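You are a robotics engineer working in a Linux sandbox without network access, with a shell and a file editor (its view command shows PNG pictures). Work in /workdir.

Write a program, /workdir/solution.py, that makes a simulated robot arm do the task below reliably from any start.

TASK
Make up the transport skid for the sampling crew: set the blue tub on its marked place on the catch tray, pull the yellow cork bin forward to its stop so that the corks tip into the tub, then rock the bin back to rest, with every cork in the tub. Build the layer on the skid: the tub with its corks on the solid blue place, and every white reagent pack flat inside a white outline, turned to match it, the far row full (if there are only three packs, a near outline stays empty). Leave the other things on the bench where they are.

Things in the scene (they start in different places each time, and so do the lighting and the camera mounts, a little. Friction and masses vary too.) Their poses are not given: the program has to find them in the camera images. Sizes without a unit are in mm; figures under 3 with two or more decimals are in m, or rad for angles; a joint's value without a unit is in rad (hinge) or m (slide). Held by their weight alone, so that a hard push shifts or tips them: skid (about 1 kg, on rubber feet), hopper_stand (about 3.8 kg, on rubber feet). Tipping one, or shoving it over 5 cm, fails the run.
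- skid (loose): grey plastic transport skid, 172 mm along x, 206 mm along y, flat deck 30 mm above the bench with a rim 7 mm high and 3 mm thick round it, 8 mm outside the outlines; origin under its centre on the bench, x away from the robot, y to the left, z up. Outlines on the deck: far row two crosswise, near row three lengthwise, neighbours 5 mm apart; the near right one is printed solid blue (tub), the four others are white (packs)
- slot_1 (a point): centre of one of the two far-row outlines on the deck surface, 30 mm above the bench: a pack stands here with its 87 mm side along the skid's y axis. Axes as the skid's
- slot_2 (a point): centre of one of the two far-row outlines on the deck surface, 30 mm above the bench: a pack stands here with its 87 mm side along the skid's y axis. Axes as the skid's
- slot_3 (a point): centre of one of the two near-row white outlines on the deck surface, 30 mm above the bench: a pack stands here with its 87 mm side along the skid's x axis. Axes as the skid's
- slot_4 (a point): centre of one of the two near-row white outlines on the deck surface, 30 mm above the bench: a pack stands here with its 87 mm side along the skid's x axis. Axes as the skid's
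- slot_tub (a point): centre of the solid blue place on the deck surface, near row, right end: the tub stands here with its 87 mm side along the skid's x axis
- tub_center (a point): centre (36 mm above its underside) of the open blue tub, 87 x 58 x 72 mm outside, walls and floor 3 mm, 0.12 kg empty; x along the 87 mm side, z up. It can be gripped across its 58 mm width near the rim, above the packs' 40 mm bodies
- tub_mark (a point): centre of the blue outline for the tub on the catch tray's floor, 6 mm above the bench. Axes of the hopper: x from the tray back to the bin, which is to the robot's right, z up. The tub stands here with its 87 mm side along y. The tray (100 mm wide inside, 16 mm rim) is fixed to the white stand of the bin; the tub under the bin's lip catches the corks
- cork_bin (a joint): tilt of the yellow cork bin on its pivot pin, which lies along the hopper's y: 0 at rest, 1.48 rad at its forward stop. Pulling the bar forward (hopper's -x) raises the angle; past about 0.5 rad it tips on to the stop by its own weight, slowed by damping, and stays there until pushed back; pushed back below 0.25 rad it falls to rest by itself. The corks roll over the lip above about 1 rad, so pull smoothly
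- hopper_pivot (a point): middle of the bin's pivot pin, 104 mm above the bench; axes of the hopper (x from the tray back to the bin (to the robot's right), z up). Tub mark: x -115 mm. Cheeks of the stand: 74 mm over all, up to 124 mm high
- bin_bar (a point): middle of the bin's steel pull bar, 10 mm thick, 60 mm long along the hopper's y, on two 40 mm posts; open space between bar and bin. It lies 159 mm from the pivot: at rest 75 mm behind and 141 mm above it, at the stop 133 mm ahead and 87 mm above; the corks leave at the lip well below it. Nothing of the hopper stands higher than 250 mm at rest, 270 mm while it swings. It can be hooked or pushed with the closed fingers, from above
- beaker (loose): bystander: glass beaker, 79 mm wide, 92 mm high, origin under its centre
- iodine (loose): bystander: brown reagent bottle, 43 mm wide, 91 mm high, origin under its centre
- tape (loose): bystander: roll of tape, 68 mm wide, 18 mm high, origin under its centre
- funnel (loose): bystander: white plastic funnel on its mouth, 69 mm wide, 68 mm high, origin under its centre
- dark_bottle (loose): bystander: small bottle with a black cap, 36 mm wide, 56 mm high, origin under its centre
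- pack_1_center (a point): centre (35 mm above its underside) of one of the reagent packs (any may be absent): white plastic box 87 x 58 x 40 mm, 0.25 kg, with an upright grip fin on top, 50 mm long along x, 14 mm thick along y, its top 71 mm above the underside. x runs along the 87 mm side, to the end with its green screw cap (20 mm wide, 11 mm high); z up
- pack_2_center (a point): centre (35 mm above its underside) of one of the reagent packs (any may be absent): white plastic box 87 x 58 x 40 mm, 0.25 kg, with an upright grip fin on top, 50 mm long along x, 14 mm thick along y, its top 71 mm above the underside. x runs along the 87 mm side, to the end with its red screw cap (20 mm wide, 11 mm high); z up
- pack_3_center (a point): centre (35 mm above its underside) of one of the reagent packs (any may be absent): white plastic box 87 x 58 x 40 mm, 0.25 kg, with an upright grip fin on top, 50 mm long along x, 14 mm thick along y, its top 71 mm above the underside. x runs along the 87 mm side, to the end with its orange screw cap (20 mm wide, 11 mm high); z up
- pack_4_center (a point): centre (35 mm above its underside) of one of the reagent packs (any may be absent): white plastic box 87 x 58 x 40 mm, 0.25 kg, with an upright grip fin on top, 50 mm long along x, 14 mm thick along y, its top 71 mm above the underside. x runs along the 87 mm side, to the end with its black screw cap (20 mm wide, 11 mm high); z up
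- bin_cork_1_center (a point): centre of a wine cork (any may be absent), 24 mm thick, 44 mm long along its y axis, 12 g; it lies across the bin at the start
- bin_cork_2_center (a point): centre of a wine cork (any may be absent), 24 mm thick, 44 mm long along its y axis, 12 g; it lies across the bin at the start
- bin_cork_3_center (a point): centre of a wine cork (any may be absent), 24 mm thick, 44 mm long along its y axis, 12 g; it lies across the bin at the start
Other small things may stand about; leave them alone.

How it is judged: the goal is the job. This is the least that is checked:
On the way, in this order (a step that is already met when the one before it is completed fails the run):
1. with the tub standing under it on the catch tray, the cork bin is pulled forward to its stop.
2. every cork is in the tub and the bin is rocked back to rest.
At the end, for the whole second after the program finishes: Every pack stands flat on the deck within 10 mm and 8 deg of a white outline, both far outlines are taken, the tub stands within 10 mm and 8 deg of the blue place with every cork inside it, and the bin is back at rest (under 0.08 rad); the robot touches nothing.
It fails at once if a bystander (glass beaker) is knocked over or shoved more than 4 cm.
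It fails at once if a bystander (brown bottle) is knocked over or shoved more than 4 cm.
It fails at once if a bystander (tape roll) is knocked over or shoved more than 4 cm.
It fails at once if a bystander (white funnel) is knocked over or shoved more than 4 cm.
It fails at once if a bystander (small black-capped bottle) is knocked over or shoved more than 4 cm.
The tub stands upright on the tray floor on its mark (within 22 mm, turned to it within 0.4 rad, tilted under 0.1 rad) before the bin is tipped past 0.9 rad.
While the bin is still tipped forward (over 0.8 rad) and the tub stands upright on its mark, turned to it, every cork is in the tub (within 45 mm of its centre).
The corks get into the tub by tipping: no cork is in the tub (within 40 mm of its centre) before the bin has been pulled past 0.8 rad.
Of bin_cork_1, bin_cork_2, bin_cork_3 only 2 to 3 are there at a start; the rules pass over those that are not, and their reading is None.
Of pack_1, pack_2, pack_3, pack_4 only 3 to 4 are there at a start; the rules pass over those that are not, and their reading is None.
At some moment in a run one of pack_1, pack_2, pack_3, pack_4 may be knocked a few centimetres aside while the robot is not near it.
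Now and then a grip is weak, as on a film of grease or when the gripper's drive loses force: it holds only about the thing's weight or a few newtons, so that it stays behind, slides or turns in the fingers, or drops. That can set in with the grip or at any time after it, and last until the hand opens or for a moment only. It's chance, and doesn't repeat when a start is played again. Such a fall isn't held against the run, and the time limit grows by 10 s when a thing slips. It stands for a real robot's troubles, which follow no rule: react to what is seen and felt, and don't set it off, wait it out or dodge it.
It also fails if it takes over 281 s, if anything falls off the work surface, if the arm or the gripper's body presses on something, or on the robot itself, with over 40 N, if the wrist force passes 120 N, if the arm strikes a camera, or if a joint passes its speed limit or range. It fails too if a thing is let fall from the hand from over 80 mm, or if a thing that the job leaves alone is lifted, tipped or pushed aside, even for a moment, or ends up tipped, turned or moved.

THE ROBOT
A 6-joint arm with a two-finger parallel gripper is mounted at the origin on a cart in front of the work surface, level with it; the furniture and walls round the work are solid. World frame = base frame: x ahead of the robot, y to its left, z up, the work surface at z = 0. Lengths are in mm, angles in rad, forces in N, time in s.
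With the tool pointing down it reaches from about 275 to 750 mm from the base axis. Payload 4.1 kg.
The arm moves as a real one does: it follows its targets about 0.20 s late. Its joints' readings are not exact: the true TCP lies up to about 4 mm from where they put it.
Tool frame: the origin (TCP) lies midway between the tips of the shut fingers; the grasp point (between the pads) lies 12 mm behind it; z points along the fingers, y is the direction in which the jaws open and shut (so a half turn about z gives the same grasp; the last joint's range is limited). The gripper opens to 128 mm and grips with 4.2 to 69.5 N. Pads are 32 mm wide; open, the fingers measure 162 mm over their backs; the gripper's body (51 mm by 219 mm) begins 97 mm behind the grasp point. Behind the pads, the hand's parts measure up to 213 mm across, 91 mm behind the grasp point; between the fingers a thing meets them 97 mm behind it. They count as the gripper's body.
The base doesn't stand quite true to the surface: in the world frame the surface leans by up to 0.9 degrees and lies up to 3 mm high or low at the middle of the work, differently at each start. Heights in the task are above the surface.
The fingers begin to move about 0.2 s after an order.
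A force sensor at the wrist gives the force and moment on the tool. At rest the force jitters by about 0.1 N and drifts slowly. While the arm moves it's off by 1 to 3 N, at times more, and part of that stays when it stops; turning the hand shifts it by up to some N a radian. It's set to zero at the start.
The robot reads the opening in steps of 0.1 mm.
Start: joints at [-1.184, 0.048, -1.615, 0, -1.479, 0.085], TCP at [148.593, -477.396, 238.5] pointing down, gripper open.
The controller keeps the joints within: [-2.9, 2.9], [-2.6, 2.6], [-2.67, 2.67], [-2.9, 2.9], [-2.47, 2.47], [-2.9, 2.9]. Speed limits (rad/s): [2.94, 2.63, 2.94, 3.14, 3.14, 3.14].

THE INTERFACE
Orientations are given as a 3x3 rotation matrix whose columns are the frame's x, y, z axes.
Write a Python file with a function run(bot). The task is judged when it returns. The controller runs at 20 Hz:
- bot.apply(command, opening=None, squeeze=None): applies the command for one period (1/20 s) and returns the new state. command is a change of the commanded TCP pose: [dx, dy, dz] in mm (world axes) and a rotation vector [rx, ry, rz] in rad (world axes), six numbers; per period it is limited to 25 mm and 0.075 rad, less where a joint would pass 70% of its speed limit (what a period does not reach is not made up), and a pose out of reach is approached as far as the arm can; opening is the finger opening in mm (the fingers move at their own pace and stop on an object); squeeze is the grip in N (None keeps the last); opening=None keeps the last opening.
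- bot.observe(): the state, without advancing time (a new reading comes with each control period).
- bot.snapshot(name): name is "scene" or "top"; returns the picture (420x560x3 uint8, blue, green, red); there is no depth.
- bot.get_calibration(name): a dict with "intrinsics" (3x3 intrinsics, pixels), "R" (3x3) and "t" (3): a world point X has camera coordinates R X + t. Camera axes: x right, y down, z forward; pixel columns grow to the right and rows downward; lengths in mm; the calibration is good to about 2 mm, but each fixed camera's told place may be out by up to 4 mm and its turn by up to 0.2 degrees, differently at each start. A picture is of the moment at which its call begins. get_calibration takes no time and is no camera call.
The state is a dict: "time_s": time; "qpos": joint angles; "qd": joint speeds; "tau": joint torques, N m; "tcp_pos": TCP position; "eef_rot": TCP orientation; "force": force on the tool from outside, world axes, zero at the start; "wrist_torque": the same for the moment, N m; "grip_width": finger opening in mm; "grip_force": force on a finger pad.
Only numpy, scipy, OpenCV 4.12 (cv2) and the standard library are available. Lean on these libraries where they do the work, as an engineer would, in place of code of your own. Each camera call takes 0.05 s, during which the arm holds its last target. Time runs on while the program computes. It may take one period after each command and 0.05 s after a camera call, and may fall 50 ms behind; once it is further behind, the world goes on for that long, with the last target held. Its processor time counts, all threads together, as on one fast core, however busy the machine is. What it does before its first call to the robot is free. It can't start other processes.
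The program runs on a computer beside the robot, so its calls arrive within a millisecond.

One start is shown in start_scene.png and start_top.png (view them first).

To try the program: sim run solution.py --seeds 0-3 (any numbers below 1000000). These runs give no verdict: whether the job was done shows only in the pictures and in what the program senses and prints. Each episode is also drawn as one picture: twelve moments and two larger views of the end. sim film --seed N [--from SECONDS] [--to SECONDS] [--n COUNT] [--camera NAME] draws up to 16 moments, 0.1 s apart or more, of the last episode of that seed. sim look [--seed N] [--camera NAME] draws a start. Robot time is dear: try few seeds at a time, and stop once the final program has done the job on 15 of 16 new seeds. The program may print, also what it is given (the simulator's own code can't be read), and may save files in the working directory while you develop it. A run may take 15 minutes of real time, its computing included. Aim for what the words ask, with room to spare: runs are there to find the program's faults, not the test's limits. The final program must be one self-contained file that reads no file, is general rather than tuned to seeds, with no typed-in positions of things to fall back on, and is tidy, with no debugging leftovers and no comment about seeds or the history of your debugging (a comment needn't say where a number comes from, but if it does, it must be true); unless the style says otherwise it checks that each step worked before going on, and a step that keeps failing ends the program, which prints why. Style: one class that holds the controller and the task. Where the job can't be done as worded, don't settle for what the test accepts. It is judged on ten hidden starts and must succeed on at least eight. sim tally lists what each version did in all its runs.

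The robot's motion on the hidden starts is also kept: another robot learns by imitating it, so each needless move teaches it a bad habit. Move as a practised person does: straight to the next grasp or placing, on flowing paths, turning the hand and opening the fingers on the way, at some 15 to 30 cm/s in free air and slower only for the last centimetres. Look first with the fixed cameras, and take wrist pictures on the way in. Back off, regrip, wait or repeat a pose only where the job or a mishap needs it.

View /workdir/start_scene.png

View /workdir/start_top.png

```bash
cd /workdir; ls -la; sim --help; sim run --help; sim look --help; sim film --help; nproc; python3 -c "import cv2,scipy,numpy;print(cv2.__version__,scipy.__version__,numpy.__version__)"
```

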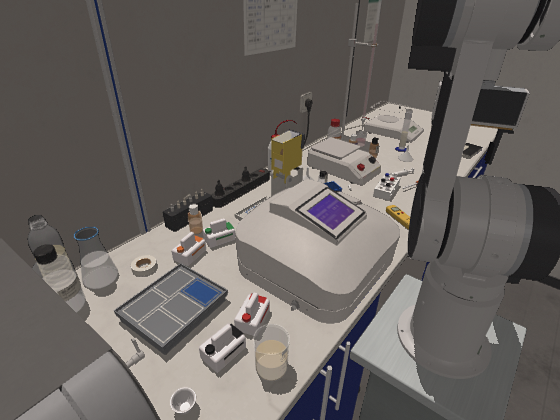

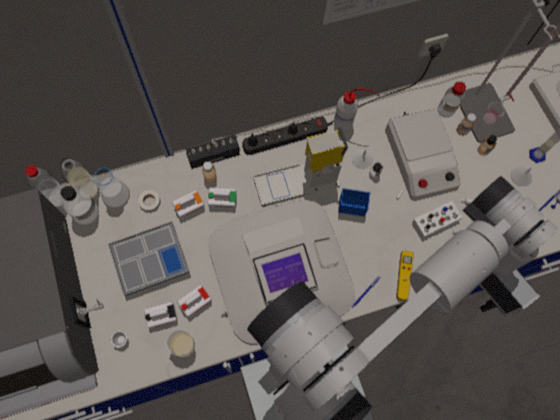

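```text
total 688
drwxr-xr-x  3 agent agent   4096 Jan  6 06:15 .
drwxr-xr-x 23 root  root    4096 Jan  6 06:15 ..
drwxr-xr-x  2 agent agent   4096 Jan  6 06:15 pics
-rw-r--r--  1 agent agent 288768 Jan  1  1970 start_scene.png
-rw-r--r--  1 agent agent 400083 Jan  1  1970 start_top.png
usage: sim [-h] {run,look,film,tally} ...

positional arguments:
  {run,look,film,tally}

options:
  -h, --help            show this help message and exit
usage: sim run [-h] [--seeds SEEDS] [--film] program

positional arguments:
  program

options:
  -h, --help     show this help message and exit
  --seeds SEEDS
  --film
usage: sim look [-h] [--seed SEED] [--camera CAMERA]

options:
  -h, --help       show this help message and exit
  --seed SEED
  --camera CAMERA
usage: sim film [-h] [--seed SEED] [--from START] [--to STOP] [--n N]
                [--camera CAMERA]

options:
  -h, --help       show this help message and exit
  --seed SEED
  --from START
  --to STOP
  --n N
  --camera CAMERA
4
4.12.0 1.16.1 2.3.5
```

```bash
cd /workdir; mkdir -p data; cat > grab.py <<'E'
import numpy as np, pickle, time, os
def run(bot):
    d={'state':bot.observe()}
    for n in ('scene','top'):
        d[n]=[bot.snapshot(n) for _ in range(4)]; d[n+'_cal']=bot.get_calibration(n)
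    k=len(os.listdir('data'))
    pickle.dump(d,open('data/g%d_%d.pkl'%(k,os.getpid()),'wb'))
    print(d['state'],d['scene_cal'],d['top_cal'])
E
time sim run grab.py --seeds 0; ls data pics; sim look --seed 1; sim look --seed 1 --camera top; sim look --seed 1 --camera foo; sim tally
```

```text
seed 0: ran (1.7 s)
  peaks (forces smoothed over 0.04 s; joint_speed as a share of its limit): {'wrist_N': 0.03, 'joint_speed': 0.0}
  printed:
    {'time_s': 0.0, 'qpos': array([-1.18410014e+00,  4.81859415e-02, -1.61560291e+00,  8.41349264e-05,
           -1.47893966e+00,  8.48925078e-02]), 'qd': array([ 0.00200894, -0.00110141, -0.00398745, -0.00159908, -0.00287887,
            0.00015855]), 'tau': array([-1.14169270e-01, -3.65954759e+01,  3.02819930e+01, -1.46365587e+00,
            8.61664396e-03,  2.02298388e-02]), 'tcp_pos': array([ 148.43343396, -476.91625459,  237.97233424]), 'eef_rot': array([[ 2.97235234e-01, -9.54804217e-01, -3.50770812e-04],
           [-9.54803602e-01, -2.97235441e-01,  1.08357722e-03],
           [-1.13886561e-03,  1.28399074e-05, -9.99999351e-01]]), 'force': array([0., 0., 0.]), 'wrist_torque': array([-5.51305196e-05, -7.75704024e-04,  4.69231431e-04]), 'grip_force': 0.0, 'grip_width': 128.472} {'intrinsics': array([[364.85065831,   0.        , 277.4152668 ],
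           [  0.        , 364.85065831, 204.36272327],
           [  0.        ,   0.        ,   1.        ]]), 'R': array([[-0.79627699, -0.60432304, -0.0271407 ],
           [-0.30358226,  0.43801223, -0.84615784],
           [ 0.52324064, -0.66553659, -0.53224081]]), 't': array([369.80099579, 297.25614843, 821.42952825])} {'intrinsics': array([[558.60339855,   0.        , 267.48909744],
           [  0.        , 558.60339855, 214.93574888],
           [  0.        ,   0.        ,   1.        ]]), 'R': array([[-0.31177048, -0.95014104, -0.00558291],
           [-0.89593061,  0.29592882, -0.33126194],
           [ 0.31639771, -0.09827579, -0.94352232]]), 't': array([ 155.53005597,  519.69330418, 1596.42068054])}
1 run
data:
g0_886.pkl

pics:
picture: /workdir/pics/look_1.png
picture: /workdir/pics/look_2.png
version 1, grab.py: 1 runs, on seeds 0; peak wrist force 0 N, highest fall 0 mm, largest shift of a thing to be left alone 0 mm
The program as it stands hasn't run.

real	0m39.997s
user	0m0.036s
sys	0m0.016s
refused: cameras: scene, top
```

View /workdir/pics/look_1.png

View /workdir/pics/look_2.png

```bash
cd /workdir; python3 -c "
import pickle,cv2,numpy as np
d=pickle.load(open('data/g0_886.pkl','rb'))
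for n in ('scene','top'):
    a=np.array(d[n]).astype(float); print(n,a.std(0).mean(), a.mean())
    c=d[n+'_cal']; print(-c['R'].T@c['t'])
    cv2.imwrite('pics/z_%s.png'%n,cv2.resize(a.mean(0).astype('uint8'),None,fx=3,fy=3,interpolation=cv2.INTER_CUBIC))
for f in ['pics/look_1.png','start_top.png']: print(cv2.imread(f).shape)
print(np.abs(cv2.imread('start_top.png').astype(float)-d['top'][0]).mean())
"
```

View /workdir/pics/z_top.png

View /workdir/pics/z_scene.png

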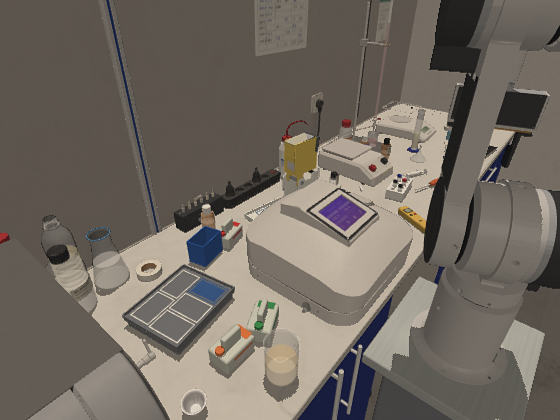

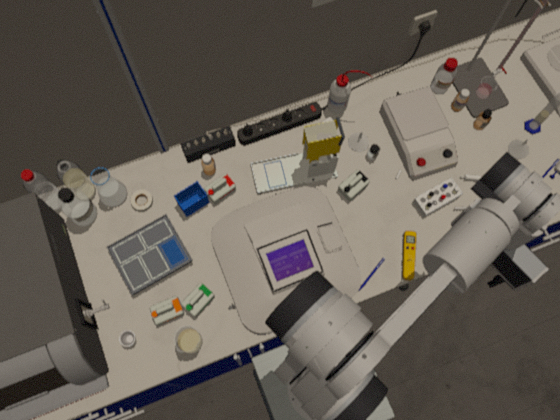

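```text
scene 0.36571218900622876 110.96478493480726
[-45.09959421 639.9688376  698.76060111]
top 1.7227560944602267 101.93888818027212
[   8.9949797   150.87276984 1679.28145813]
(420, 560, 3)
(420, 560, 3)
22.855240929705214
```

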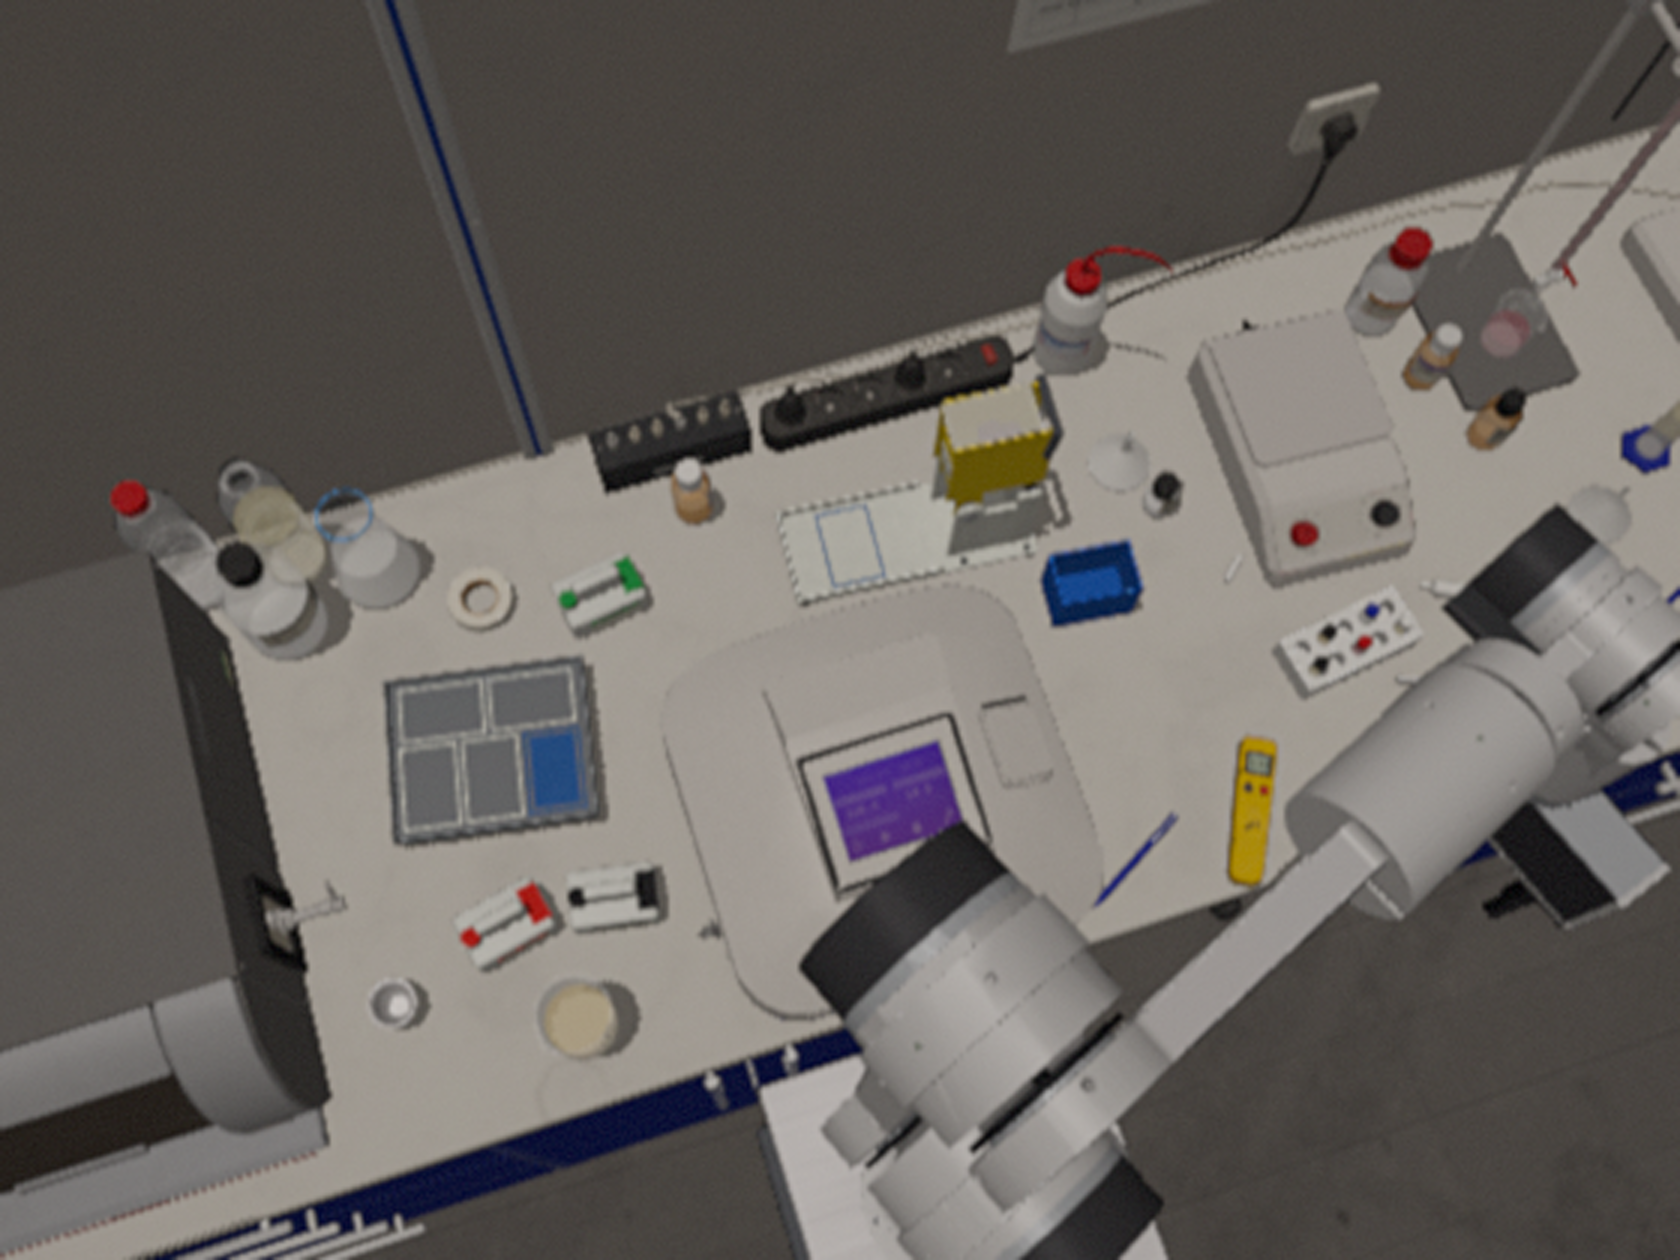

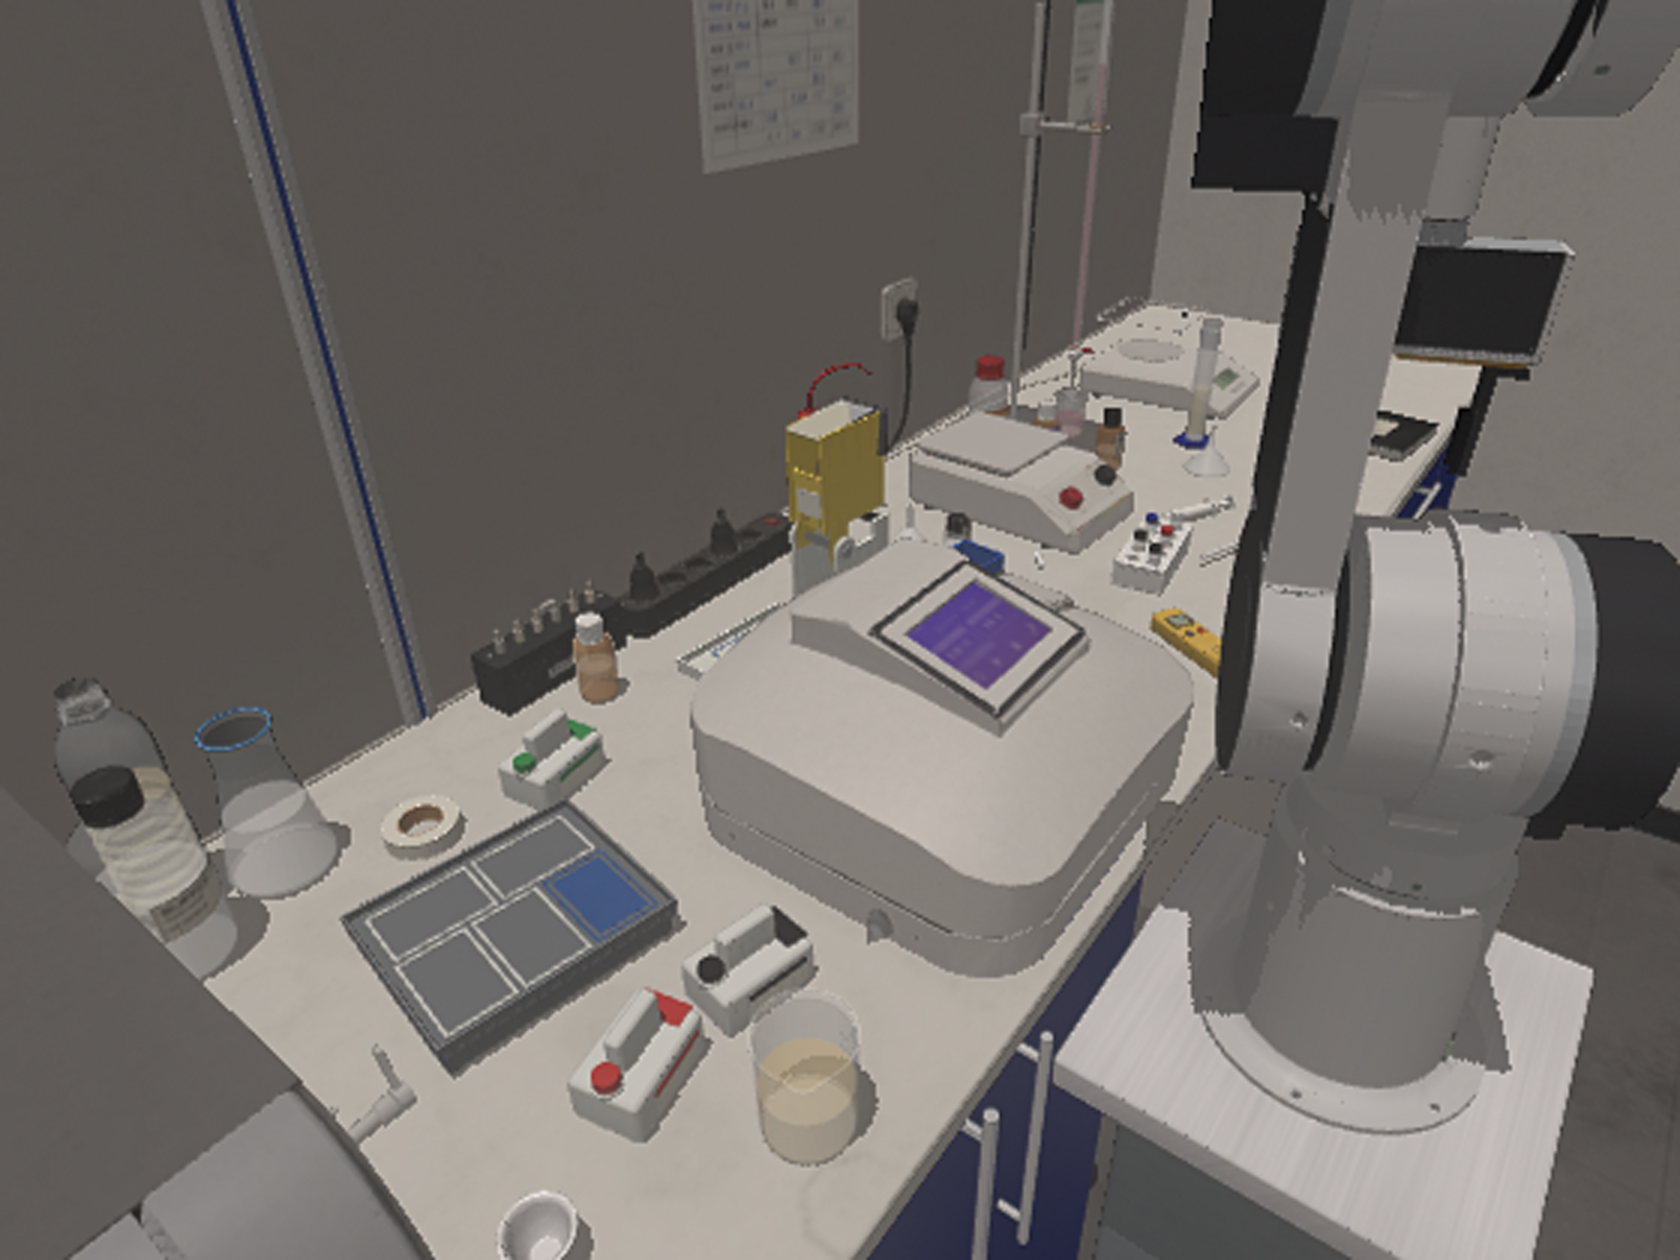

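```bash
cd /workdir; mkdir -p looks; time (for s in $(seq 2 17); do p=$(sim look --seed $s --camera top | awk '{print $2}'); cp $p looks/top_$s.png; done); python3 -c "
import cv2,numpy as np
for k,rg in enumerate((range(2,10),range(10,18))):
  ims=[cv2.resize(cv2.imread('looks/top_%d.png'%s)[100:380,70:450],None,fx=2,fy=2,interpolation=cv2.INTER_CUBIC) for s in rg]
  cv2.imwrite('pics/m%d.png'%k,np.vstack([np.hstack(ims[i:i+2]) for i in range(0,8,2)]))
"
```

View /workdir/pics/m0.png

View /workdir/pics/m1.png

```text

real	3m22.481s
user	0m0.846s
sys	0m0.770s
```

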